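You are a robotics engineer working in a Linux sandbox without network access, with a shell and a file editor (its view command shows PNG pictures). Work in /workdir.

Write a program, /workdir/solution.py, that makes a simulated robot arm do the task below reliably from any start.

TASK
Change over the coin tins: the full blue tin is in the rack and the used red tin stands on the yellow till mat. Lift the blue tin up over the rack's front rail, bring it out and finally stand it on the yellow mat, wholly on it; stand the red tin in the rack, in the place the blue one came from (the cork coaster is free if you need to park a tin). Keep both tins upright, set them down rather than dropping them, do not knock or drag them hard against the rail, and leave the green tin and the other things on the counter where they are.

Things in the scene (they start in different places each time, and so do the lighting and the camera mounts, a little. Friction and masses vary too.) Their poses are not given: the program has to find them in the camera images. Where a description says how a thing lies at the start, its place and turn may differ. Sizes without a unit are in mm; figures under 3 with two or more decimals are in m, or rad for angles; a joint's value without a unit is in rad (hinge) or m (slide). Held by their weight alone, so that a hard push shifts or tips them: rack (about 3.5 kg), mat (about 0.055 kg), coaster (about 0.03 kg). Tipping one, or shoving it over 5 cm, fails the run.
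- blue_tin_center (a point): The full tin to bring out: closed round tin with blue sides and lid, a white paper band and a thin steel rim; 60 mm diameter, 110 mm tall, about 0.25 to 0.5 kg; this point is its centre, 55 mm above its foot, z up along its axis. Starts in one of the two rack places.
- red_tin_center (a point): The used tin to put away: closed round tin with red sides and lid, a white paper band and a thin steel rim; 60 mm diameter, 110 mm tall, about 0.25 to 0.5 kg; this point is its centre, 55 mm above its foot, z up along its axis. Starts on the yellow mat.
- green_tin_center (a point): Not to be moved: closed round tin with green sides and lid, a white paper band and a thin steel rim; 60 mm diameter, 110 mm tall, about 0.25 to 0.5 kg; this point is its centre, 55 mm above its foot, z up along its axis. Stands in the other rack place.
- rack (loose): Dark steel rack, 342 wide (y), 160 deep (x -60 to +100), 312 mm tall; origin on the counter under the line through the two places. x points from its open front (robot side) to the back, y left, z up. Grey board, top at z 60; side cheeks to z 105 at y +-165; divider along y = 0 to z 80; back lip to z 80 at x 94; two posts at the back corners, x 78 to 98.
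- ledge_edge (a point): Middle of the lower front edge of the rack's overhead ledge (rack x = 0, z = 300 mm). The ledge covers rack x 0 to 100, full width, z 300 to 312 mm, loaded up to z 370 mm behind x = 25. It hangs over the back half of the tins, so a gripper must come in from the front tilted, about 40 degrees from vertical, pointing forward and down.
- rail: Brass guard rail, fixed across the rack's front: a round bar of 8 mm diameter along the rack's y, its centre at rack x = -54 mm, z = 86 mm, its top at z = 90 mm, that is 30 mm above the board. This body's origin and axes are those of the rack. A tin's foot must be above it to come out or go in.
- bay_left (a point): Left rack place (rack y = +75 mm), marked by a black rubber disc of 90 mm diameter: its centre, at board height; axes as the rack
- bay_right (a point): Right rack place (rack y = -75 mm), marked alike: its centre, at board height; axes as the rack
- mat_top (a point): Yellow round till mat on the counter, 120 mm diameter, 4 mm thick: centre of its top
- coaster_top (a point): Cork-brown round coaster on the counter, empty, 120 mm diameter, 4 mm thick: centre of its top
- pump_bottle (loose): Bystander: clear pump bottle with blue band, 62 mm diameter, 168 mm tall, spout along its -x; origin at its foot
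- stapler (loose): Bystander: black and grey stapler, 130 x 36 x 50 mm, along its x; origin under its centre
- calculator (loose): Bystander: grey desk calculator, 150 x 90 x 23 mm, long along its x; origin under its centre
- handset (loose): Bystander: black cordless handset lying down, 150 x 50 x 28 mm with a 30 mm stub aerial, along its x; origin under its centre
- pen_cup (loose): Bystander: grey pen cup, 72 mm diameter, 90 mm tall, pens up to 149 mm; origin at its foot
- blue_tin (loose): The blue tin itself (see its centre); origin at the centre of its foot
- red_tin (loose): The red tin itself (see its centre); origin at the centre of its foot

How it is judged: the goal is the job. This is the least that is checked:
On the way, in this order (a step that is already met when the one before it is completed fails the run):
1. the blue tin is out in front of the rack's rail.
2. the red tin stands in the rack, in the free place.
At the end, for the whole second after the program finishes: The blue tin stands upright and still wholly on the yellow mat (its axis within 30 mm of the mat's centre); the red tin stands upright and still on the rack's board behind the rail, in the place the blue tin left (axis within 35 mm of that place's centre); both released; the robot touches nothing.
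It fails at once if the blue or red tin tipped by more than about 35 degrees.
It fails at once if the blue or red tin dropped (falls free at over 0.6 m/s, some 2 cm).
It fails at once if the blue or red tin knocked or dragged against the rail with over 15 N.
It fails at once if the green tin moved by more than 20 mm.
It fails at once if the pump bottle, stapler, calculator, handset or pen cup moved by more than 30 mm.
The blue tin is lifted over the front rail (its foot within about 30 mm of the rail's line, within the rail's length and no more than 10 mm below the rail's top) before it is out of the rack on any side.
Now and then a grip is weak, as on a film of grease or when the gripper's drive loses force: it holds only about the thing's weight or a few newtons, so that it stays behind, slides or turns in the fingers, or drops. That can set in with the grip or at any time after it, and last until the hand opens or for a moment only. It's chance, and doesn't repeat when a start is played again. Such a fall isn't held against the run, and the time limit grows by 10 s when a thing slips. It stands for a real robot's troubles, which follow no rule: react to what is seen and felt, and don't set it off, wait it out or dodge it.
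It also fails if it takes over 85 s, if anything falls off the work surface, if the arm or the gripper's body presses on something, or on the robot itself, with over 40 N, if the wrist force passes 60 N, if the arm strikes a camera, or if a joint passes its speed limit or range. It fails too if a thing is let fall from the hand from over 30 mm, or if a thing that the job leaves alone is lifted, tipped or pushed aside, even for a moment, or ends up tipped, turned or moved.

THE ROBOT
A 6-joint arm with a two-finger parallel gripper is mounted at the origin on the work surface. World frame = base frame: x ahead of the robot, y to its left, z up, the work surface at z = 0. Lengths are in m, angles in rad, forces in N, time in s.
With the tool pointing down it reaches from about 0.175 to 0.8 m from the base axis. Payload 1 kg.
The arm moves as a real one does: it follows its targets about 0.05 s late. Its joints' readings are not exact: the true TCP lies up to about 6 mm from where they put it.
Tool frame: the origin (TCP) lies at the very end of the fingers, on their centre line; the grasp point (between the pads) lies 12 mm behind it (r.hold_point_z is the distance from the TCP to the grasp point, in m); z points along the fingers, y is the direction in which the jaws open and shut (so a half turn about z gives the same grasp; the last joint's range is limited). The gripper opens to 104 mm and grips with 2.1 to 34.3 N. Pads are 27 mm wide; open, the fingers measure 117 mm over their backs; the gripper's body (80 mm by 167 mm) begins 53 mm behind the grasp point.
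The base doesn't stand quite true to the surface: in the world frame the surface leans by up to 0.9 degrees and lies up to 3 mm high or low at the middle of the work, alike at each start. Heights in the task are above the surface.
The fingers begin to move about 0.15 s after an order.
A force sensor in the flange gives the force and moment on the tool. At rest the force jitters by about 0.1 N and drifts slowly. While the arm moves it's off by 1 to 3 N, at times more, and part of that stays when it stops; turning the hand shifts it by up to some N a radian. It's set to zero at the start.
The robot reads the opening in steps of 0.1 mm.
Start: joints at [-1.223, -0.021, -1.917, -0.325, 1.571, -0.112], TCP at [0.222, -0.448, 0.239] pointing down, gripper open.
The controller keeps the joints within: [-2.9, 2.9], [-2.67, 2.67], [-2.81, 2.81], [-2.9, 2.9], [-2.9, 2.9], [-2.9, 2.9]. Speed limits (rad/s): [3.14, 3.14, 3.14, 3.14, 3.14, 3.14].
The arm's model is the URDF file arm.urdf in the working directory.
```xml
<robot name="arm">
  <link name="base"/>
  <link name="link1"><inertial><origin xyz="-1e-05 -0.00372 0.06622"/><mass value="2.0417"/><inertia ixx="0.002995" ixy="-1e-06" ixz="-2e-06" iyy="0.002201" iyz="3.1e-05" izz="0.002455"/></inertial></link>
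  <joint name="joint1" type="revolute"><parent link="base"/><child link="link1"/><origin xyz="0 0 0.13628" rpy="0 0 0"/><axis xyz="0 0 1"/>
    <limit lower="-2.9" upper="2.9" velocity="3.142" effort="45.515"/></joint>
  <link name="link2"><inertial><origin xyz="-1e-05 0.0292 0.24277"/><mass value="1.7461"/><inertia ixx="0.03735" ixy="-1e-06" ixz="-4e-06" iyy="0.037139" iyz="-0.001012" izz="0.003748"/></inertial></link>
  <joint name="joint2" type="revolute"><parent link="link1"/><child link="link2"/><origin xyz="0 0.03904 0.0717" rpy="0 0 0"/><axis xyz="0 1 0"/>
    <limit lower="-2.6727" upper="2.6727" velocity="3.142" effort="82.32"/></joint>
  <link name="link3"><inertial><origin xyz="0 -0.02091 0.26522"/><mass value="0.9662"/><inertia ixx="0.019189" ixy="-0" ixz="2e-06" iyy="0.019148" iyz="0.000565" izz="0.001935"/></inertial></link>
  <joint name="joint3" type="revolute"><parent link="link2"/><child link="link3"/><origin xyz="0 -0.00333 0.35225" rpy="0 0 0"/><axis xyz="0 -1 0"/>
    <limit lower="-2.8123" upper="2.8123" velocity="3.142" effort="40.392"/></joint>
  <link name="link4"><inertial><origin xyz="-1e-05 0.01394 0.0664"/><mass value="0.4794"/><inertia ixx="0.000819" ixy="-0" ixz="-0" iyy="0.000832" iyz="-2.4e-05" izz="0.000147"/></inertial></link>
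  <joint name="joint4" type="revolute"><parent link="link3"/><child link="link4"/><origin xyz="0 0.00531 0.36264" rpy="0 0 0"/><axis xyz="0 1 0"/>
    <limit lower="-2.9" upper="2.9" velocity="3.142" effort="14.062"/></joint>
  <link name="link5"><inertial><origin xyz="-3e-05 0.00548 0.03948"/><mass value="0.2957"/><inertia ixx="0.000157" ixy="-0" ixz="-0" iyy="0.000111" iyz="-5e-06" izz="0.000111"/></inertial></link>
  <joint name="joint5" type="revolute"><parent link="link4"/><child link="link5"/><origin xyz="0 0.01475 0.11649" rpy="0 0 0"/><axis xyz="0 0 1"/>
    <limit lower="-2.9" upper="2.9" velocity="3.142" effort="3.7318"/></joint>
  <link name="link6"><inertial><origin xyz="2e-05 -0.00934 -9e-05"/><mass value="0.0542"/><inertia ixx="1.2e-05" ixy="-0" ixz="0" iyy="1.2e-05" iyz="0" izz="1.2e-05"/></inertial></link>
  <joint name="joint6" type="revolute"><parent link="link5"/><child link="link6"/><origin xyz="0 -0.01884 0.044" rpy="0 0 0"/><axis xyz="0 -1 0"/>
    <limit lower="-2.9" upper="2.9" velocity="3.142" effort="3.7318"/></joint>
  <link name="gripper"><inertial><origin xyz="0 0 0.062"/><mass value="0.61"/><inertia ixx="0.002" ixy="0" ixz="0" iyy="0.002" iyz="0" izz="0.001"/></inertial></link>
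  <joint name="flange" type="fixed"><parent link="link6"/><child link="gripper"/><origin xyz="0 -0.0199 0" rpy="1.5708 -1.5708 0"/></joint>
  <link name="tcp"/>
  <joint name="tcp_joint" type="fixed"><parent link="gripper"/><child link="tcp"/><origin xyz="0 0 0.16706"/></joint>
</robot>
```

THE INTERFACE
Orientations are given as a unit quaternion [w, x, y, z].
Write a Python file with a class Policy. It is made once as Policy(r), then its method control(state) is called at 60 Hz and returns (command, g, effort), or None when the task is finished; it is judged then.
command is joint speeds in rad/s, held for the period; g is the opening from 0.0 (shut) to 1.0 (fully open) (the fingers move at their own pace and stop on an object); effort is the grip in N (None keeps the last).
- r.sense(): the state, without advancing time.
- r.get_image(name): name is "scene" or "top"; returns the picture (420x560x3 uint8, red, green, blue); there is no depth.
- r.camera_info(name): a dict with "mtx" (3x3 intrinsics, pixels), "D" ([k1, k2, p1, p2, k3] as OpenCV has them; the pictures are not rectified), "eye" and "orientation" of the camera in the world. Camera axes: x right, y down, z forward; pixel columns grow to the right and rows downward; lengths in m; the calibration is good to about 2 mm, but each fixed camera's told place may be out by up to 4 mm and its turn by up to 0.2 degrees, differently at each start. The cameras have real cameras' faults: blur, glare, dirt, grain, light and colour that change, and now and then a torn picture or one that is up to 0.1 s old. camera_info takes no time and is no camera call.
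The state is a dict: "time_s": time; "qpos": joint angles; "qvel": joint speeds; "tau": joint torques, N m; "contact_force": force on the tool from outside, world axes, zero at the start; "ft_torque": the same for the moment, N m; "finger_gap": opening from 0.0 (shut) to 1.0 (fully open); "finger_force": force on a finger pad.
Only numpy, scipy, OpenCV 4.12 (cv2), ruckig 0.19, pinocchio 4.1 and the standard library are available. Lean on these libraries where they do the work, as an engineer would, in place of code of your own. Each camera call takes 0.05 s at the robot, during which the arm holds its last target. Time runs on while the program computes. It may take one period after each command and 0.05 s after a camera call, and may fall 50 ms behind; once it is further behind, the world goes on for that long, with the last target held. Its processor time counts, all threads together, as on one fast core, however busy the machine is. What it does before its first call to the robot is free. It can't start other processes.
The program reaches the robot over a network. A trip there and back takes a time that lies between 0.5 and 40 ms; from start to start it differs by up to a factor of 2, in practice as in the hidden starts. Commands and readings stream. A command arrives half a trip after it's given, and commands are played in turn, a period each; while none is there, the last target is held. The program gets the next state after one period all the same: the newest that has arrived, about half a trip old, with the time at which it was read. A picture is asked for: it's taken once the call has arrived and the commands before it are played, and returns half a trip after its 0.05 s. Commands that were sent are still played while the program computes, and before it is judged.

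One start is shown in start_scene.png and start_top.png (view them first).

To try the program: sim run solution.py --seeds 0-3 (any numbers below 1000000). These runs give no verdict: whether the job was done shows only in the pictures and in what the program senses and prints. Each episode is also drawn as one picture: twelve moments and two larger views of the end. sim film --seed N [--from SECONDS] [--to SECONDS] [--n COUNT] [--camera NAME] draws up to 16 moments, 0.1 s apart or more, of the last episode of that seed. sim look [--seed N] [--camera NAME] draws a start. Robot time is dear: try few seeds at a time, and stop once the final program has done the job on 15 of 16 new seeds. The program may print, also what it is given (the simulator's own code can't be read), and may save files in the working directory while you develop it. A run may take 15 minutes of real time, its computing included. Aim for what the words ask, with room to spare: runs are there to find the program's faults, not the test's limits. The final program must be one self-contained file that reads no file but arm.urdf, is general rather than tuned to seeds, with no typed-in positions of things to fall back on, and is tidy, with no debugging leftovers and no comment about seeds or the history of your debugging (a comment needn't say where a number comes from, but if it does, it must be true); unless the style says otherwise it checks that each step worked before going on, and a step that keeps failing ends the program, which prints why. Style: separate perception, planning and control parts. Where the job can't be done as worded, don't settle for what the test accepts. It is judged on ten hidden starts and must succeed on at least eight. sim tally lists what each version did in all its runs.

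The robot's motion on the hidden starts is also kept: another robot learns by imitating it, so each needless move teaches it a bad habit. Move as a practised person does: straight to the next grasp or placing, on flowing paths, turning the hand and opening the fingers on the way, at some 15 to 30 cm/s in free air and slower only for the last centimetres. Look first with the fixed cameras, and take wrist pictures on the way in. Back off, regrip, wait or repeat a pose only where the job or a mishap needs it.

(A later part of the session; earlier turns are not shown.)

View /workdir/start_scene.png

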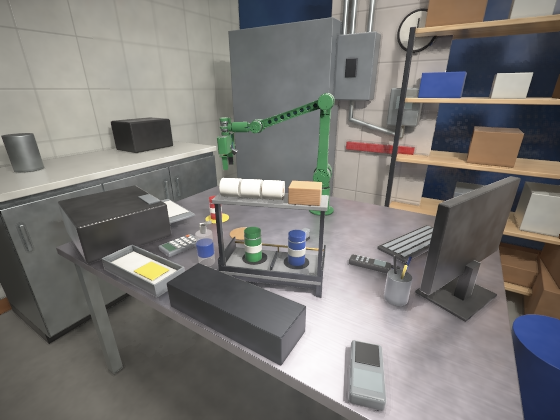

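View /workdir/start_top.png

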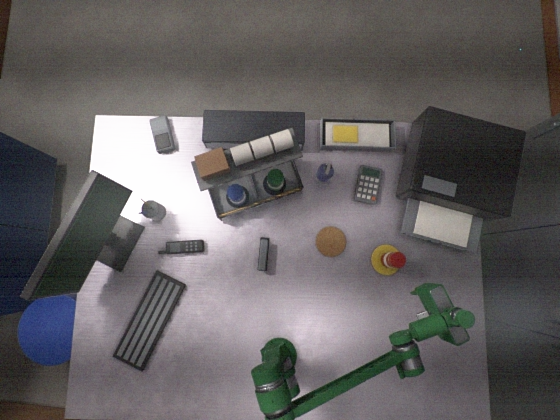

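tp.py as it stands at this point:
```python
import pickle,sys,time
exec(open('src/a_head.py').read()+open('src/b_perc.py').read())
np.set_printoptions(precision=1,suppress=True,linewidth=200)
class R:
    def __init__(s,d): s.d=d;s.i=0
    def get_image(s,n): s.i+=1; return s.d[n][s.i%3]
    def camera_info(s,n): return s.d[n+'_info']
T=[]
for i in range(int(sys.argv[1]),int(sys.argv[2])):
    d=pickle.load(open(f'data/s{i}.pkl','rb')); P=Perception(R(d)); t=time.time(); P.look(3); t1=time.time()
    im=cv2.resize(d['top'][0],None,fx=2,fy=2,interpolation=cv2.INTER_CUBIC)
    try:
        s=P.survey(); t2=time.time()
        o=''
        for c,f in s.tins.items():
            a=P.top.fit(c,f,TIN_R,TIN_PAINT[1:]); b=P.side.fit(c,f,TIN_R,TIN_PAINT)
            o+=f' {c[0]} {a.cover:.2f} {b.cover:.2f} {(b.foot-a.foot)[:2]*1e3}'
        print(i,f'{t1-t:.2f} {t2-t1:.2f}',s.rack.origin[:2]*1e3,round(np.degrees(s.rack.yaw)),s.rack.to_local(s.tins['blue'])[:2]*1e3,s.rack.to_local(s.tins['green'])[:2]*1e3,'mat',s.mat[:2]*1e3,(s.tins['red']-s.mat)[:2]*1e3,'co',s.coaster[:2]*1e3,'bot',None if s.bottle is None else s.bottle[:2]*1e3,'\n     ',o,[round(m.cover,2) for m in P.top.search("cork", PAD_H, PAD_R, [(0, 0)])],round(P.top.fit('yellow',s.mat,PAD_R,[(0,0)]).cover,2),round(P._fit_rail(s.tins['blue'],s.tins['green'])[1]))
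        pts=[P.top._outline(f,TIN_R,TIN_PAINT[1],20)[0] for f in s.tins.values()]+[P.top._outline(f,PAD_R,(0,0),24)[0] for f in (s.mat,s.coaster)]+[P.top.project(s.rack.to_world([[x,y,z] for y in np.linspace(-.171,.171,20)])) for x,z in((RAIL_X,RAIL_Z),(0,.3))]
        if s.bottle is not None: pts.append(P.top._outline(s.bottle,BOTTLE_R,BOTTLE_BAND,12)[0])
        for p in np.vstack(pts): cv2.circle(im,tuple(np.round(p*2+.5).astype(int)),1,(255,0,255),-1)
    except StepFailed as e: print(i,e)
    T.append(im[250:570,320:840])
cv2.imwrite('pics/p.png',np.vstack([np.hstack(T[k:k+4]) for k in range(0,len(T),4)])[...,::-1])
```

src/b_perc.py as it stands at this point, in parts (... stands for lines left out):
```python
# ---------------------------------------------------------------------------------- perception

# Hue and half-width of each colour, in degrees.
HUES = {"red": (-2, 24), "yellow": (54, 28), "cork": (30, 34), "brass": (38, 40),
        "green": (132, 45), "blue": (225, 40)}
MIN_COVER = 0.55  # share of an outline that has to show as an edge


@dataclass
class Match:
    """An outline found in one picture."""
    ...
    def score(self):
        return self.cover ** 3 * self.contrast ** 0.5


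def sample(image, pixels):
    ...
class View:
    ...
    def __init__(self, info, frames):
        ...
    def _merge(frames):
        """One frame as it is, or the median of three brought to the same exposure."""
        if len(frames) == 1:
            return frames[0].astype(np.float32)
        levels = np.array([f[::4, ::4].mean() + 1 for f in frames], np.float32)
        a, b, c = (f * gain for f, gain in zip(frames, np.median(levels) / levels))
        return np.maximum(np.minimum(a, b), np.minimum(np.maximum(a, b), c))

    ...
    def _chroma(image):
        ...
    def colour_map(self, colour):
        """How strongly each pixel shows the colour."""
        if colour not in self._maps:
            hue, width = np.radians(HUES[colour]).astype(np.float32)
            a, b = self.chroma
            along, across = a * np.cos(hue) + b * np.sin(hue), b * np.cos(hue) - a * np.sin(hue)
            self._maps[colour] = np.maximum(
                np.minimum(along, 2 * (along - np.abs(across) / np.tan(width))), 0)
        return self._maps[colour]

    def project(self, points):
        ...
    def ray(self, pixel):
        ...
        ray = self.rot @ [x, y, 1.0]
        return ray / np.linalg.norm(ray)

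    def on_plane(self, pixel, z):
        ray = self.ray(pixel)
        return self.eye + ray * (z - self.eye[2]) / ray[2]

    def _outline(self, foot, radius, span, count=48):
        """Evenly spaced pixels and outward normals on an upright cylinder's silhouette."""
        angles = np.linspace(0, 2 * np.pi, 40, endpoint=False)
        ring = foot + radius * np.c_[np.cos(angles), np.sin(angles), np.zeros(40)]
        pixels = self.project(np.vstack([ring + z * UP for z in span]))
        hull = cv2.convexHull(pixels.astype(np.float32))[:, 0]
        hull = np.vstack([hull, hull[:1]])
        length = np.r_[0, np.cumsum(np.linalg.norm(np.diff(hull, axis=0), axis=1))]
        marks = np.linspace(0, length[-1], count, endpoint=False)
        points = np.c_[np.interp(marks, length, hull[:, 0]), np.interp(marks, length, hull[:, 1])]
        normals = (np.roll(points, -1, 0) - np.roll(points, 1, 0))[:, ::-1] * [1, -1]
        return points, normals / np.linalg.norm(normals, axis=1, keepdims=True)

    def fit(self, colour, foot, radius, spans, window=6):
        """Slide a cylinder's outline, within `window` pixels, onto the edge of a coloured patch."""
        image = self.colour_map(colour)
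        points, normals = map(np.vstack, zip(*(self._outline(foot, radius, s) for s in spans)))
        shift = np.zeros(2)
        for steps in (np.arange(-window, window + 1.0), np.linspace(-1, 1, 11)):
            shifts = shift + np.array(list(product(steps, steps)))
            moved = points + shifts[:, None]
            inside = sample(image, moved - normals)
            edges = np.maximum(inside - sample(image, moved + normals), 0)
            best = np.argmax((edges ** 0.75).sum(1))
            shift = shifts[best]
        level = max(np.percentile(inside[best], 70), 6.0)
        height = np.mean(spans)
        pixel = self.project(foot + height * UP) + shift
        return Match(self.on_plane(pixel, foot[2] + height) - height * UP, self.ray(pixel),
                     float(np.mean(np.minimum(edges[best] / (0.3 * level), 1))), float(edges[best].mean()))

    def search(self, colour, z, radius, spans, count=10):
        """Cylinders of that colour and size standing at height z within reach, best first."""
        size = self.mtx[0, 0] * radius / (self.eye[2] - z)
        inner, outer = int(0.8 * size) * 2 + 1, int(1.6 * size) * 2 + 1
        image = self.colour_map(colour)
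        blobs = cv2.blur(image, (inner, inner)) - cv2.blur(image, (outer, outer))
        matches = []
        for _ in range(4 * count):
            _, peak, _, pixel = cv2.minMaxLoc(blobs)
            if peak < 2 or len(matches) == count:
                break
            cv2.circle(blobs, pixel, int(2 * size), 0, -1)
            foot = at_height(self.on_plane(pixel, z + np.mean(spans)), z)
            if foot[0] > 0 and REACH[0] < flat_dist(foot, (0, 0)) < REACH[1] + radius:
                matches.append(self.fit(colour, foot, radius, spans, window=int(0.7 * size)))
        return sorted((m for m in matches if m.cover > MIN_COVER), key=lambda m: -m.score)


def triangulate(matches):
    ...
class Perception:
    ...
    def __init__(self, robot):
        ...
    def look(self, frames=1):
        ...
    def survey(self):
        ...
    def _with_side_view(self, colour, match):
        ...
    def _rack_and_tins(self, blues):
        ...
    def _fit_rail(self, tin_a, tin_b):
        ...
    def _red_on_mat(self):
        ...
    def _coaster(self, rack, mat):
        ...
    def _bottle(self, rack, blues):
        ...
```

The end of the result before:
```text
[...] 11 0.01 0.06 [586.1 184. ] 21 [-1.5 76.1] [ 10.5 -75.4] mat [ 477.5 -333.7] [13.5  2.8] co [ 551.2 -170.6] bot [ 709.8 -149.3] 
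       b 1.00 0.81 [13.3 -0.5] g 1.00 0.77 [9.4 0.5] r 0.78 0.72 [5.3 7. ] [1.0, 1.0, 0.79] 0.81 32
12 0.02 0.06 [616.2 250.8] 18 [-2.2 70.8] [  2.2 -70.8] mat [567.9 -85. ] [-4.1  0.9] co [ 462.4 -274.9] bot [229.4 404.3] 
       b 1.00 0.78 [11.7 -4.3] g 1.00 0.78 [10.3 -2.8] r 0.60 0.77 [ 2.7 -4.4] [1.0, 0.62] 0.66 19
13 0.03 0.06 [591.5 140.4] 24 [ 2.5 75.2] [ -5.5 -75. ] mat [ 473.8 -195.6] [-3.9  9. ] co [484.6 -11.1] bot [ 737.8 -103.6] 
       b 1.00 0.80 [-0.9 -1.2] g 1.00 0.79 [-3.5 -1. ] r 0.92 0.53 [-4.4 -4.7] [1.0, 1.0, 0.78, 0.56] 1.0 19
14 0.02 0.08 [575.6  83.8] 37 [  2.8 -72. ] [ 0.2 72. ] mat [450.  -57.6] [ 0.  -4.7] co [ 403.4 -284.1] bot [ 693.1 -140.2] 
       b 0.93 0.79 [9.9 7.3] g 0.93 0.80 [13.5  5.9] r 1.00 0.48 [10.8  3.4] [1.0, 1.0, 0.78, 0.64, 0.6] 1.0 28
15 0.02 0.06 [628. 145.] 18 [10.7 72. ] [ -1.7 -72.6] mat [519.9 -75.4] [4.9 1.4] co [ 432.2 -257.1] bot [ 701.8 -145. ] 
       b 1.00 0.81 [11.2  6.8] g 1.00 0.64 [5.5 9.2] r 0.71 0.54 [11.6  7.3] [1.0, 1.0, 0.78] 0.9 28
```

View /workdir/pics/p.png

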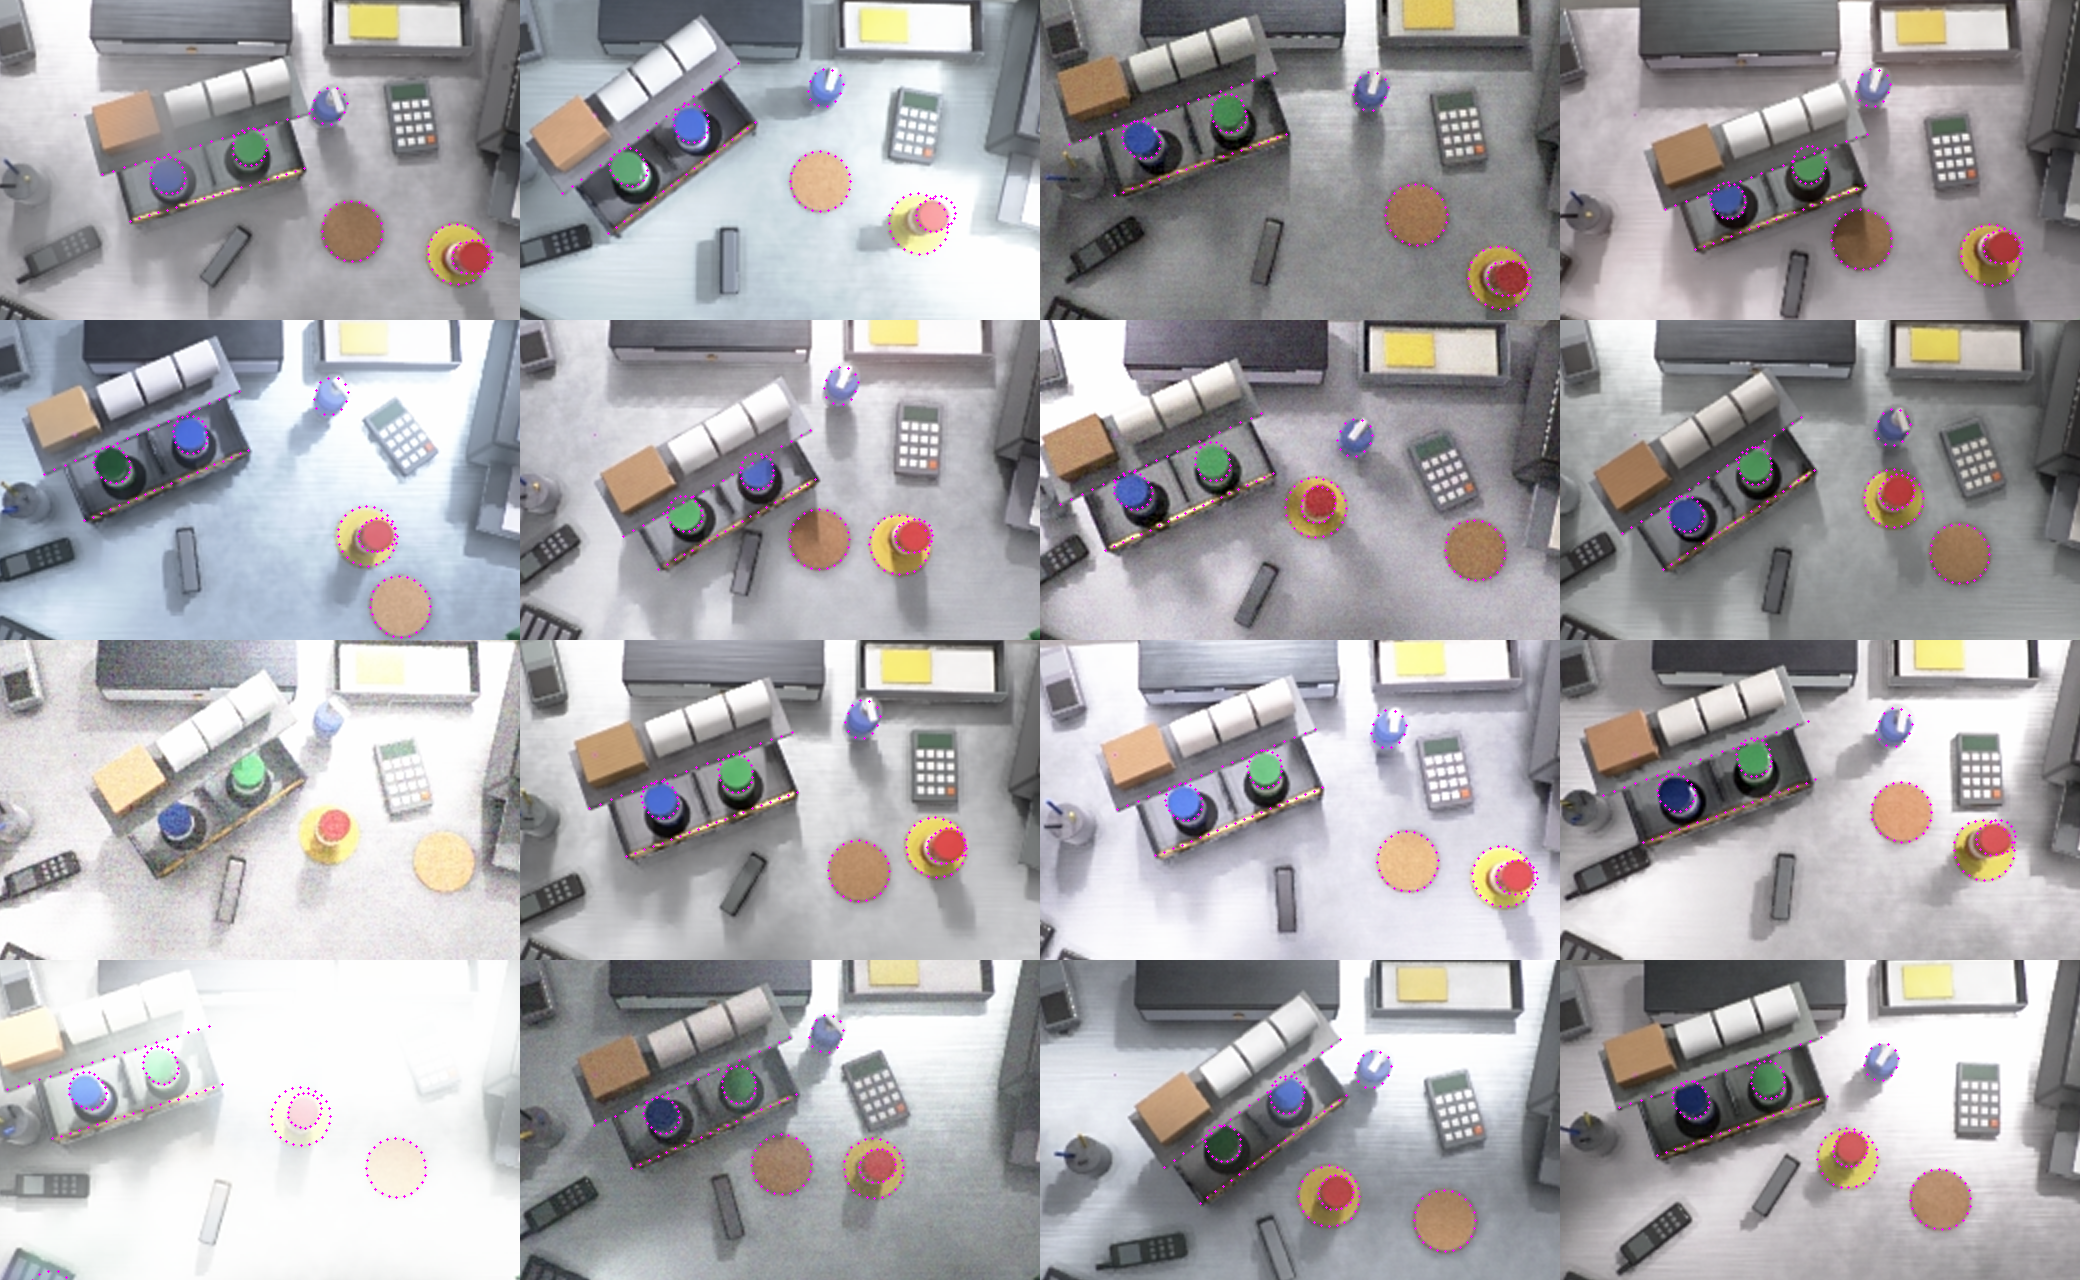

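```bash
cd /workdir; python - <<'E'
import re
for f in ('src/a_head.py','src/b_perc.py','tp.py'):
    s=open(f).read()
    s=re.sub(r'TIN_PAINT = .*\n','LID, BODY, FLAT = (0.095, TIN_H), (0.0, TIN_H), (0.0, 0.0)  # height spans of outlines\n',s)
    s=s.replace('TIN_PAINT[1:]','LID').replace('TIN_PAINT[1]','LID').replace('TIN_PAINT','BODY').replace('[(0, 0)]','FLAT').replace('[(0,0)]','FLAT')
    s=s.replace("map(np.vstack, zip(*(self._outline(foot, radius, s) for s in spans)))","self._outline(foot, radius, span)").replace('radius, spans','radius, span').replace('mean(spans)','mean(span)')
    s=s.replace('"red": (-2, 24), "yellow": (54, 28)','"red": (-6, 46), "yellow": (58, 46)').replace('cover ** 3','cover ** 5')
    s=s.replace("""np.maximum(
                np.minimum(along, 2 * (along - np.abs(across) / np.tan(width))), 0)""","np.maximum(along - np.abs(across) / np.tan(width), 0)")
    s=s.replace('"cork": (30, 34), "brass": (38, 40)','"cork": (28, 45), "brass": (38, 50)').replace('"green": (132, 45), "blue": (225, 40)','"green": (132, 55), "blue": (225, 55)')
    open(f,'w').write(s)
E
python tp.py 0 16
```

View /workdir/pics/p.png

```text
0 0.05 0.08 [556.7  76.4] 17 [-6.9 77.3] [  0.9 -77.6] mat [ 404.8 -416.1] [-11.1   5.2] co [ 447.5 -205.5] bot [ 689.4 -156.2] 
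       b 1.00 0.89 [ 1.7 -0.7] g 1.00 0.88 [ 2.4 -0.5] r 1.00 0.86 [ 4.4 -1.5] [1.0, 1.0, 0.76] 0.81 27
1 0.01 0.06 [583.3 185. ] 39 [  0.3 -67.7] [ 5.7 67.4] mat [ 473.9 -316.9] [4.7 3.1] co [ 552.5 -117.1] bot [ 732.9 -122.2] 
       b 1.00 0.81 [14.4  0.3] g 1.00 0.81 [16.3  0.6] r 1.00 0.87 [14.5 -4.4] [1.0, 1.0, 0.8] 0.82 31
2 0.01 0.05 [605.  214.7] 19 [11.  81.3] [  4.  -81.9] mat [ 347.9 -375.3] [-2.3 12.4] co [ 470.4 -218.6] bot [ 706.9 -128.5] 
       b 1.00 0.90 [-1.1  1.9] g 1.00 0.85 [-2.6  1.2] r 1.00 0.90 [1.3 2.5] [1.0, 1.0, 0.68] 0.92 32
3 0.01 0.06 [533.   64.8] 19 [ 3.1 80. ] [  5.9 -79.9] mat [ 405.5 -368.9] [8.9 5. ] co [ 442.4 -112.8] bot [ 742.6 -142.9] 
       b 0.89 0.89 [ 0.7 -0. ] g 0.79 0.88 [-2.8 -2.7] r 1.00 0.90 [ -5.9 -10.1] [1.0, 1.0, 0.83, 0.58] 0.83 29
4 0.01 0.06 [607.  169.3] 24 [  0.4 -76.1] [ 5.6 75.9] mat [ 465.7 -250.2] [-7.3  1.9] co [ 324.5 -310.5] bot [ 738.3 -172.2] 
       b 1.00 0.77 [ 1.5 -2.7] g 1.00 0.88 [6.7 1.6] r 1.00 0.90 [ 2.5 -7.7] [1.0, 0.99, 0.75, 0.62, 0.57] 0.89 31
5 0.02 0.05 [511.5  84.4] 31 [  3.4 -75.2] [-0.4 75.3] mat [ 435.3 -268.1] [ 9.7 -4.9] co [ 443.3 -105.5] bot [ 748.6 -144.5] 
       b 0.81 0.88 [5.8 5. ] g 0.92 0.86 [11.6  6.5] r 1.00 0.89 [2.9 3.7] [1.0, 1.0, 0.82] 0.81 31
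6 0.01 0.07 [574.2 199.7] 26 [ 8.5 74.6] [ -2.5 -75. ] mat [553.2 -64.1] [-7.3  2.3] co [ 474.3 -379.5] bot [ 683.2 -134.9] 
       b 1.00 0.88 [ 5.6 -1.6] g 1.00 0.88 [ 3.8 -2.5] r 1.00 0.56 [ 2.2 -3.5] [1.0, 1.0, 0.77, 0.62, 0.62] 1.0 31
7 0.01 0.06 [537.8 167.5] 35 [-5.  76.1] [  2.  -76.3] mat [ 555.6 -172. ] [-3.5  9. ] co [ 444.6 -304.6] bot [ 688.9 -158.3] 
       b 1.00 0.88 [15.1  5.8] g 1.00 0.88 [10.6  3.5] r 1.00 0.89 [5.3 0.2] [1.0, 1.0, 0.8] 0.99 28
8 0.01 0.06 [579.4  82.6] 35 [ 3.4 78.8] [  2.6 -78.8] mat [ 537.8 -144.3] [0.7 4. ] co [ 484.3 -373.2] bot [ 759.1 -136.8] 
       b 1.00 0.89 [4.1 3.4] g 1.00 0.86 [0.  2.2] r 1.00 0.80 [-4.4 -0.1] [1.0, 1.0, 0.71] 0.97 32
9 0.01 0.05 [578.7 148.5] 23 [ 7.1 72.1] [  4.9 -72.2] mat [ 508.8 -312.7] [-10.5   5. ] co [ 457.6 -158.9] bot [ 756.3 -160. ] 
       b 1.00 0.88 [5.3 4.2] g 1.00 0.88 [0.9 2.1] r 1.00 0.91 [-1.2  1.6] [1.0, 1.0, 0.76] 0.86 33
10 0.02 0.05 [586.2 143.5] 21 [ 4.7 79.3] [  4.3 -79.3] mat [ 422.6 -388. ] [-6.1  6. ] co [ 458.6 -201.4] bot [ 717.1 -171.2] 
       b 1.00 0.88 [10.8  4.3] g 1.00 0.87 [8.8 2.7] r 1.00 0.90 [8.3 2.9] [1.0, 1.0, 0.78] 0.85 39
11 0.01 0.05 [586.4 184.7] 21 [-4.3 75.3] [  7.3 -75.1] mat [ 479.4 -336.3] [ 9.4 10.1] co [ 551.2 -170.6] bot [ 713.  -150.9] 
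       b 1.00 0.88 [15.9  2. ] g 1.00 0.82 [10.5  0.7] r 1.00 0.82 [5.9 0.1] [1.0, 1.0, 0.8] 0.82 31
12 0.02 0.05 [616.5 250.3] 18 [-3.  70.8] [  0.  -70.8] mat [569.6 -86.9] [-9.   3.4] co [ 461.5 -275.6] bot [555.6 491. ] 
       b 1.00 0.87 [12.1 -2. ] g 1.00 0.87 [ 9.9 -2.1] r 0.85 0.89 [ 7.7 -5.4] [1.0, 0.64] 0.68 18
13 0.02 0.05 [590.2 139.7] 23 [ 1.8 74.6] [ -4.8 -74.5] mat [ 473.8 -195.2] [-3.1  7.4] co [484.6 -11.1] bot [ 737. -102.] 
       b 1.00 0.88 [-1.2 -0.6] g 1.00 0.85 [-4.4 -2.4] r 1.00 0.65 [-4.8 -3.9] [1.0, 1.0, 0.79, 0.59, 0.57] 1.0 18
14 0.02 0.05 [575.4  84.8] 37 [ -0.  -72.1] [-3. 72.] mat [450.4 -57.7] [ 0.  -4.7] co [ 403.4 -284.1] bot [ 695.5 -141. ] 
       b 0.99 0.86 [11.5  6.8] g 0.99 0.88 [12.8  5.9] r 1.00 0.62 [10.4  4.1] [1.0, 1.0, 0.78, 0.6, 0.6] 1.0 27
15 0.02 0.05 [627.6 145.2] 19 [10.6 71.4] [ -4.6 -71.9] mat [520.  -75.8] [7.3 1.3] co [ 432.2 -256.3] bot [ 704.2 -145.9] 
       b 1.00 0.90 [12.   7.6] g 1.00 0.65 [6.3 8.1] r 1.00 0.66 [3.6 8.3] [1.0, 1.0, 0.78] 0.94 28
```

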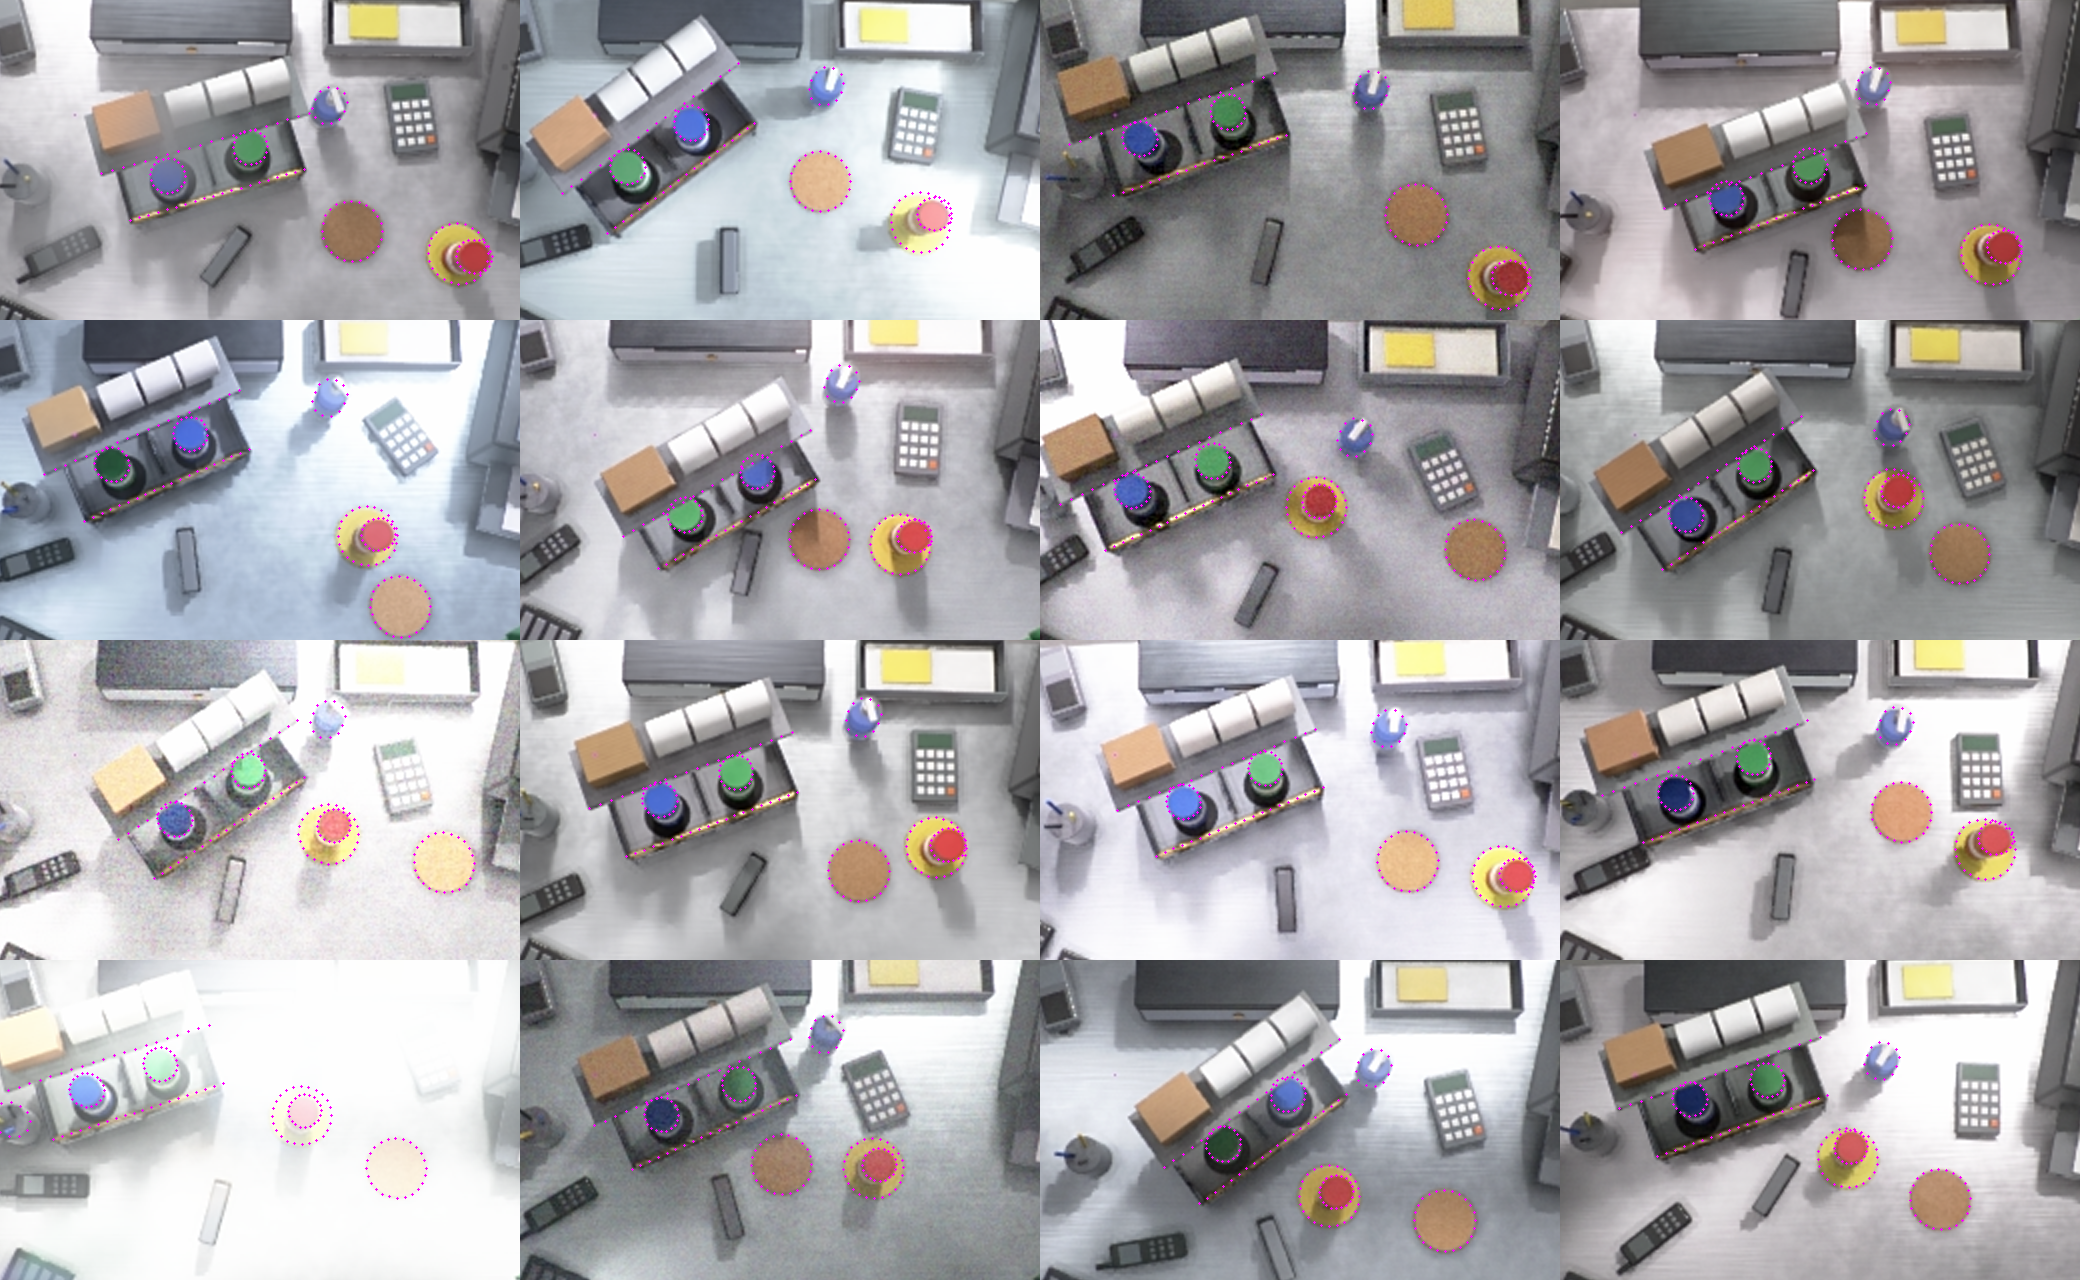

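```bash
cd /workdir; cat > src/c_plan.py <<'E'
# ------------------------------------------------------------------------------------ planning
# A hand pose is [x, y, z, heading, tilt]: the grasp point, the compass direction toward which
# the fingers lean, and their angle from straight down. The jaws always close horizontally.

RACK_TILT = np.radians(40)
GRIP_Z = 0.081          # grasp point above the tin's foot
RAIL_GAP = 0.025        # foot above the rail while crossing it
MARGIN = 0.018          # wanted clearance from other things
OVERTRAVEL = 0.020      # how far below the expected surface a tin is lowered to find it
SPEED, TOUCH_SPEED, ACCEL = 0.28, 0.022, 0.8
JOINT_SPEED = 1.8
POSE_SCALE = np.array([1, 1, 1, 0.2, 0.2])  # m per unit of each pose coordinate


def make_pose(point, heading, tilt):
    return np.r_[point, heading, tilt]


def shifted(pose, offset):
    return pose + np.r_[offset, 0, 0]


def finger_axis(pose):
    return np.sin(pose[4]) * unit(pose[3]) - np.cos(pose[4]) * UP


def jaw_axis(pose):
    return unit(pose[3] + np.pi / 2)


def arc_length(poses):
    return np.r_[0, np.cumsum(np.linalg.norm(np.diff(poses, axis=0) * POSE_SCALE, axis=1))]


def interpolate(marks, knots, rows):
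    return np.column_stack([np.interp(marks, knots, column) for column in rows.T])


def rounded_path(corners, step):
    """Poses about `step` apart along a list of (pose, rounding radius) corners."""
    poses = [corners[0][0]]
    t = np.linspace(0, 1, 40)[:, None]
    for before, (corner, radius), after in zip(corners, corners[1:], corners[2:]):
        ends = []
        for neighbour, its_radius in (before, after):
            length = np.linalg.norm((neighbour - corner) * POSE_SCALE)
            ends.append(corner + (neighbour - corner) * radius / max(length, radius + its_radius))
        poses.extend((1 - t) ** 2 * ends[0] + 2 * t * (1 - t) * corner + t ** 2 * ends[1])
    poses = np.array(poses + [corners[-1][0]])
    length = arc_length(poses)
    return interpolate(np.linspace(0, length[-1], int(length[-1] / step) + 3), length, poses)


class Arm:
    """Kinematics and a coarse hull of the arm."""

    def __init__(self):
        self.model = pin.buildModelFromUrdf("arm.urdf")
        self.data = self.model.createData()
        self.tcp = self.model.getFrameId("tcp")
        self.limits = self.model.upperPositionLimit - 0.06
        self.hold = self.jaw_sign = None

    def set_hand(self, hold, q):
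        """Fix the grasp point's depth, and of the two equal wrist turns keep the one q has."""
        self.hold = hold
        tcp = self._tcp(q)
        self.jaw_sign = np.sign(np.cross(tcp.translation, tcp.rotation[:, 1])[2])

    def _tcp(self, q):
        pin.framesForwardKinematics(self.model, self.data, q)
        return self.data.oMf[self.tcp]

    def pose(self, q):
        tcp = self._tcp(q)
        jaw, finger = self.jaw_sign * tcp.rotation[:, 1], tcp.rotation[:, 2]
        heading = np.arctan2(-jaw[0], jaw[1])
        return make_pose(tcp.translation - self.hold * finger, heading,
                         np.arctan2(finger @ unit(heading), -finger[2]))

    def solve(self, poses, q):
        """Joint angles for a run of nearby poses, continuing from q; None if out of range."""
        turns = Rotation.from_euler("ZYZ", np.c_[poses[:, 3], np.pi - poses[:, 4],
                                                 np.full(len(poses), np.arccos(self.jaw_sign))])
        joints = []
        for pose, turn in zip(poses, turns.as_matrix()):
            goal = pin.SE3(turn, pose[:3] + self.hold * turn[:, 2])
            for _ in range(20):
                error = pin.log6(self._tcp(q).actInv(goal)).vector
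                if error @ error < 1e-10:
                    break
                q = q + np.linalg.solve(pin.computeFrameJacobian(self.model, self.data, q, self.tcp), error)
            else:
                return None
            joints.append(q)
        joints = np.array(joints)
        return joints if (np.abs(joints) < self.limits).all() else None

    def hull(self, joints):
        """Spheres that cover forearm, wrist and open hand: centres per configuration, and radii."""
        body = [(x, y, -self.hold - z, 0.0) for x, y, z in
                product((-0.04, 0.04), np.linspace(-0.0835, 0.0835, 5), (0.053, 0.08, 0.11))]
        fingers = [(0, y, -z, 0.012) for y, z in product((-0.048, 0.048), (0.008, 0.035))]
        wrist = [(0, -0.035, 0, 0.04), (0, 0.015, 0, 0.04)] + [(0, 0.015, z, 0.036) for z in (0.05, 0.1, 0.16)]
        forearm = [(0, -0.025, z, 0.03) for z in (0.2, 0.25, 0.3)]
        parts = [np.array(part) for part in (body + fingers, wrist, forearm)]
        centres = []
        for q in joints:
            frames = self._tcp(q), self.data.oMi[4], self.data.oMi[3]
            centres.append(np.vstack([part[:, :3] @ frame.rotation.T + frame.translation
                                      for part, frame in zip(parts, frames)]))
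        return np.array(centres), np.vstack(parts)[:, 3]


class Planner:
    """Turns "reach for that tin" and "carry it there" into joint angles for each period."""

    RACK_BOXES = np.array([
        [(RACK_FRONT, -RACK_HALF, 0), (RACK_BACK, RACK_HALF, BOARD_H)],
        [(RACK_FRONT, -RACK_HALF, 0), (RAIL_X + 0.004, RACK_HALF, RAIL_TOP)],
        [(RACK_FRONT, -RACK_HALF, 0), (RACK_BACK, -0.159, CHEEK_H)],
        [(RACK_FRONT, 0.159, 0), (RACK_BACK, RACK_HALF, CHEEK_H)],
        [(0.078, -RACK_HALF, 0), (RACK_BACK, RACK_HALF, LEDGE_Z)],
        [(0, -RACK_HALF, LEDGE_Z), (RACK_BACK, RACK_HALF, LOAD_TOP)]])

    def __init__(self, arm, scene):
        self.arm, self.scene = arm, scene

    def reach(self, q, colour, tilt):
        """The open hand from where it is to around a tin."""
        start = self.arm.pose(q)
        ends = [self._clear_of_tin(pose)[::-1] for pose in self._grasps(self.scene.tins[colour], tilt)]
        return self._timed(self._route(q, self._leave(start), ends, colour, carrying=False), q)

    def carry(self, q, colour, place):
        """The held tin up, across and down, ending in a slow search for the surface."""
        start = self.arm.pose(q)
        ends = [self._lift(pose)[::-1] for pose in self._grasps(place, start[4])]
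        corners = self._route(q, self._lift(start), ends, colour, carrying=True)
        corners[-1] = (shifted(corners[-1][0], -OVERTRAVEL * UP), 0)
        return self._timed(corners, q, creep=OVERTRAVEL + 0.006)

    def withdraw(self, q):
        """The open hand away from the tin it has let go."""
        return self._timed(self._clear_of_tin(self.arm.pose(q)), q)

    def _grasps(self, foot, tilt):
        """Hand poses for a tin with its foot there, the most natural first."""
        if self.scene.rack.holds(foot):
            headings = [self.scene.rack.yaw]
        else:
            headings = np.arctan2(foot[1], foot[0]) + np.radians([0, 15, -15, 30, -30, 45, -45, 65, -65])
        return [make_pose(foot + GRIP_Z * UP, heading, tilt) for heading in headings]

    def _leave(self, pose):
        near = any(flat_dist(pose, foot) < 3 * TIN_R and pose[2] < foot[2] + TIN_H + 0.025
                   for foot in self.scene.tins.values())
        return self._clear_of_tin(pose) if near else [(pose, 0)]

    @staticmethod
    def _clear_of_tin(pose):
        """Corners from a grasp back along the fingers until they are above the lid."""
        return [(pose, 0), (shifted(pose, -0.08 / np.cos(pose[4]) * finger_axis(pose)), 0.04)]

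    def _lift(self, pose):
        """Corners from a standing tin up to carrying height and, in the rack, out over the rail."""
        rack = self.scene.rack
        if not rack.holds(pose):
            return [(pose, 0), (shifted(pose, (CLUTTER_H + RAIL_GAP + GRIP_Z - pose[2]) * UP), 0.04)]
        raised = shifted(pose, (RAIL_TOP + RAIL_GAP + GRIP_Z - pose[2]) * UP)
        way_out = RACK_FRONT - TIN_R - 0.04 - rack.to_local(pose[:3])[0]
        return [(pose, 0), (raised, 0.022), (shifted(raised, way_out * unit(rack.yaw)), 0.05)]

    def _route(self, q, first, ends, colour, carrying):
        """The most direct way from the first corners to one of the ends that keeps the margin."""
        options = []
        for rank, last in enumerate(ends):
            middle = (first[-1][0] + last[0][0]) / 2
            inward = -unit(np.arctan2(middle[1], middle[0]))
            for rise, bow in product((0, 0.035, 0.07), (0, 0.05, 0.1, 0.16)):
                via = [(shifted(middle, bow * inward), 0.15)] if bow else []
                corners = first + via + last
                level = min(first[-1][0][2], last[0][0][2]) + rise
                for i in range(max(len(first) - 1, 1), len(first) + len(via) + 1):
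                    pose, radius = corners[i]
                    corners[i] = (shifted(pose, max(level - pose[2], 0) * UP), radius)
                length = arc_length(np.array([pose for pose, _ in corners]))[-1]
                options.append((length + 0.008 * rank + 0.2 * (bow + rise), corners))
        best, best_gap, blocked = None, 0.004, {}
        for _, corners in sorted(options, key=lambda option: option[0]):
            heading = corners[-1][0][3]
            if blocked.get(heading, np.inf) <= best_gap:
                continue
            gaps = self._clearance(q, rounded_path(corners, 0.015), colour, carrying)
            if gaps is not None:
                blocked[heading] = gaps[-1]
                if gaps.min() >= min(MARGIN, gaps[0] - 0.002):
                    return corners
                if gaps.min() > best_gap:
                    best, best_gap = corners, gaps.min() + 0.001
        if best is None:
            raise StepFailed(f"no clear path for the {colour} tin")
        return best

    def _clearance(self, q, poses, colour, carrying):
        """For each pose, the gap from arm and load to the things around; None if out of reach."""
        joints = self.arm.solve(poses, q)
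        if joints is None:
            return None
        centres, radii = self.arm.hull(joints)
        gaps = (self._distance(centres, colour) - radii).min(1)
        if carrying:
            rim = np.array([TIN_R * unit(a) - GRIP_Z * UP for a in np.linspace(0, 2 * np.pi, 13)])
            aloft = np.minimum(*(np.linalg.norm(poses[:, :2] - poses[i, :2], axis=1) for i in (0, -1))) > 0.003
            load = self._distance(poses[:, None, :3] + rim, colour).min(1)
            gaps = np.where(aloft, np.minimum(gaps, load), gaps)
        return gaps

    def _distance(self, points, ignored_tin):
        local = self.scene.rack.to_local(points)
        gaps = [np.linalg.norm(local - np.clip(local, low, high), axis=-1) for low, high in self.RACK_BOXES]
        posts = [(foot, TIN_R, TIN_H) for colour, foot in self.scene.tins.items() if colour != ignored_tin]
        if self.scene.bottle is not None:
            posts.append((self.scene.bottle, BOTTLE_R + 0.015, BOTTLE_H))
        for foot, radius, height in posts:
            beside = np.linalg.norm(points[..., :2] - foot[:2], axis=-1) - radius
            gaps.append(np.hypot(np.maximum(beside, 0), np.maximum(points[..., 2] - foot[2] - height, 0)))
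        return np.min(gaps, axis=0)

    def _timed(self, corners, q, creep=0.0):
        """Joint angles per period along the rounded path; its last `creep` metres go at touch speed."""
        poses = rounded_path(corners, 0.002)
        joints = self.arm.solve(poses, q)
        if joints is None:
            raise StepFailed("the path leaves the arm's range")
        length = arc_length(poses)
        step = length[-1] / (len(poses) - 1)
        bend = np.linalg.norm(np.gradient(np.gradient(poses * POSE_SCALE, axis=0), axis=0), axis=1) / step ** 2
        speed = np.minimum(SPEED, np.sqrt(1.5 * ACCEL / (bend + 1e-6)))
        speed = np.minimum(speed, JOINT_SPEED * step / (np.abs(np.gradient(joints, axis=0)).max(1) + 1e-9))
        if creep:
            speed = np.minimum(speed, TOUCH_SPEED + 4 * np.maximum(length[-1] - creep - length, 0))
        speed[[0, -1]] = 0
        speed = np.sqrt((speed ** 2 + 2 * ACCEL * np.abs(length - length[:, None])).min(1))
        times = np.r_[0, np.cumsum(2 * np.diff(length) / (speed[1:] + speed[:-1]))]
        ticks = np.arange(-2 * DT, times[-1] + 4 * DT, DT)
        return uniform_filter1d(interpolate(ticks, times, joints), 7, axis=0, mode="nearest")


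E
cat > src/d_ctl.py <<'E'
# ------------------------------------------------------------------------------------- control

GRIP_FORCE = 30.0
TOUCH_FORCE = 4.0


class Policy:
    def __init__(self, r):
        self.arm = Arm()
        self.perception = Perception(r)
        self.state = r.sense()
        self.target = np.array(self.state["qpos"])
        self.arm.set_hand(r.hold_point_z, self.target)
        self.opening = 1.0
        self.forces = deque(maxlen=30)
        self.steps = self._job()
        self.phase = ''

    def control(self, state):
        self.state = state
        self.forces.append(np.array(state["contact_force"]))
        try:
            goal = next(self.steps)
        except StopIteration:
            return None
        except StepFailed as failure:
            print(f"Stopped: {failure}.")
            return None
        speeds = np.clip((goal - self.target) / DT, -2.2, 2.2)
        self.target = self.target + speeds * DT
        return speeds, self.opening, GRIP_FORCE

    def _job(self):
        self.perception.look(3)
        self.scene = scene = self.perception.survey()
        self.planner = Planner(self.arm, scene)
        for colour, place, tilt in (("red", scene.coaster, 0.0), ("blue", scene.mat, RACK_TILT), ("red", scene.bay, RACK_TILT)):
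            self.phase='reach'
            yield from self.planner.reach(self.target, colour, tilt)
            self.phase='close'
            self.opening = 0
            for _ in range(60): yield self.target
            self.phase='carry'
            for q in self.planner.carry(self.target, colour, place):
                yield q
                p = self.arm.pose(self.state['qpos'])
                if flat_dist(p, place) < 0.005 and p[2]-GRIP_Z-place[2] < 0.02 and self.forces[-1][2] - np.median([f[2] for f in self.forces]) > TOUCH_FORCE:
                    print('touch', (p[:3]-place-GRIP_Z*UP)*1e3)
                    break
            self.phase='open'
            for _ in range(10): yield self.target
            self.opening = 1
            for _ in range(35): yield self.target
            scene.tins[colour] = place
        yield from self.planner.withdraw(self.target)
E
cat > src/z_dbg.py <<'E'

import pickle as _pk, time as _tm
_P = Policy
class Policy(_P):
    def __init__(s, r):
        super().__init__(r); s._log=[]; s._name='log/%d.pkl'%_tm.time_ns(); s._eye=r.camera_info('top')['eye']
    def control(s, st):
        out = super().control(st)
        g=s.steps; names=[]
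        while g is not None and hasattr(g,'gi_code'): names.append(g.gi_code.co_name); g=g.gi_yieldfrom
        s._log.append(dict(st, target=s.target, pose=s.arm.pose(st['qpos']), tpose=s.arm.pose(s.target), g=s.opening, ph='/'.join(names)))
        if out is None:
            _pk.dump(s._log, open(s._name,'wb')); print('LOG', s._name)
        return out
E
cat > run.sh <<'E'
cd /workdir; mkdir -p log; cat src/[a-d]_*.py > solution.py; cat solution.py src/z_dbg.py $2 > dbg.py
sim run dbg.py --seeds $1 | tee last.txt | grep -v LOG
awk '/^seed/{s=$2;sub(":","",s)} /LOG/{print "mv "$2" log/s"s".pkl"}' last.txt | sh
E
cat > pl.py <<'E'
import pickle,sys,numpy as np,cv2
L=pickle.load(open(f'log/s{sys.argv[1]}.pkl','rb'))
if len(sys.argv)>2: L=[l for l in L if float(sys.argv[2])<=l['time_s']<=float(sys.argv[3])]
G=lambda k:np.array([l[k] for l in L]); t=G('time_s')
rows=[('F',G('contact_force')),('M',G('ft_torque')),('gap,ff',np.c_[G('finger_gap')*104,G('finger_force'),G('g')*104]),('gapzoom',np.clip(G('finger_gap')*104,54,64)[:,None]),('z',np.c_[G('pose')[:,2],G('tpose')[:,2]]),('err',(G('pose')-G('tpose'))[:,:3]*1e3)]
W,H=1800,220; im=np.full((H*len(rows),W,3),255,np.uint8)
X=lambda t:(t-L[0]['time_s'])/(L[-1]['time_s']-L[0]['time_s'])*(W-1)
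for s in range(int(t[0])+1,int(t[-1])+1): cv2.line(im,(int(X(s)),0),(int(X(s)),im.shape[0]),(220,)*3); cv2.putText(im,str(s),(int(X(s)),im.shape[0]-4),0,.5,(0,0,0))
for i,(n,Y) in enumerate(rows):
    lo,hi=Y.min(),Y.max()+1e-9
    for j in range(Y.shape[1]): cv2.polylines(im,[np.c_[X(t),i*H+H-8-(Y[:,j]-lo)/(hi-lo)*(H-16)].astype(np.int32)],False,[(0,0,255),(0,150,0),(255,0,0)][j])
    cv2.putText(im,f'{n} {lo:.3f}..{hi:.3f}',(5,i*H+18),0,.6,(0,0,0)); cv2.line(im,(0,i*H),(W,i*H),(0,0,0))
cv2.imwrite('pics/pl.png',im)
E
time sh run.sh 0-1; python pl.py 0; ls pics
```

```text
seed 0: stopped at 2.93 s: the program stopped with an error, or used up its computing time (2.93 s, 0.13 s of it while the program computed)
  peaks (forces smoothed over 0.04 s; joint_speed as a share of its limit): {'wrist_N': 2.26, 'joint_speed': 0.21}
  printed:
    Traceback (most recent call last):
      File "/workdir/dbg.py", line 618, in control
        out = super().control(st)
      File "/workdir/dbg.py", line 578, in control
        goal = next(self.steps)
      File "/workdir/dbg.py", line 599, in _job
        for q in self.planner.carry(self.target, colour, place):
                 ~~~~~~~~~~~~~~~~~~^^^^^^^^^^^^^^^^^^^^^^^^^^^^
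      File "/workdir/dbg.py", line 444, in carry
        ends = [self._lift(pose)[::-1] for pose in self._grasps(place, start[4])]
                ~~~~~~~~~~^^^^^^
      File "/workdir/dbg.py", line 474, in _lift
        if not rack.holds(pose):
               ~~~~~~~~~~^^^^^^
      File "/workdir/dbg.py", line 69, in holds
        x, y, _ = self.to_local(point)
                  ~~~~~~~~~~~~~^^^^^^^
      File "/workdir/dbg.py", line 66, in to_local
        return (np.asarray(points) - self.origin) @ self.axes.T
                ~~~~~~~~~~~~~~~~~~~^~~~~~~~~~~~~
    ValueError: operands could not be broadcast together with shapes (5,) (3,) 
seed 1: stopped at 3.36 s: the program stopped with an error, or used up its computing time (3.36 s, 0.13 s of it while the program computed)
  peaks (forces smoothed over 0.04 s; joint_speed as a share of its limit): {'wrist_N': 1.78, 'joint_speed': 0.2}
  printed:
    Traceback (most recent call last):
      File "/workdir/dbg.py", line 618, in control
        out = super().control(st)
      File "/workdir/dbg.py", line 578, in control
        goal = next(self.steps)
      File "/workdir/dbg.py", line 599, in _job
        for q in self.planner.carry(self.target, colour, place):
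                 ~~~~~~~~~~~~~~~~~~^^^^^^^^^^^^^^^^^^^^^^^^^^^^
      File "/workdir/dbg.py", line 444, in carry
        ends = [self._lift(pose)[::-1] for pose in self._grasps(place, start[4])]
                ~~~~~~~~~~^^^^^^
      File "/workdir/dbg.py", line 474, in _lift
        if not rack.holds(pose):
               ~~~~~~~~~~^^^^^^
      File "/workdir/dbg.py", line 69, in holds
        x, y, _ = self.to_local(point)
                  ~~~~~~~~~~~~~^^^^^^^
      File "/workdir/dbg.py", line 66, in to_local
        return (np.asarray(points) - self.origin) @ self.axes.T
                ~~~~~~~~~~~~~~~~~~~^~~~~~~~~~~~~
    ValueError: operands could not be broadcast together with shapes (5,) (3,) 
seed 0 drawn, picture: /workdir/pics/film_18_0.png
seed 1 drawn, picture: /workdir/pics/film_18_1.png
2 run
all_scene.png
all_top.png
film_18_0.png
film_18_1.png
look_1.png
p.png
z.png

real	0m4.670s
user	0m0.041s
sys	0m0.014s
Traceback (most recent call last):
  File "/workdir/pl.py", line 2, in <module>
    L=pickle.load(open(f'log/s{sys.argv[1]}.pkl','rb'))
                  ~~~~^^^^^^^^^^^^^^^^^^^^^^^^^^^^^^^^
FileNotFoundError: [Errno 2] No such file or directory: 'log/s0.pkl'
```

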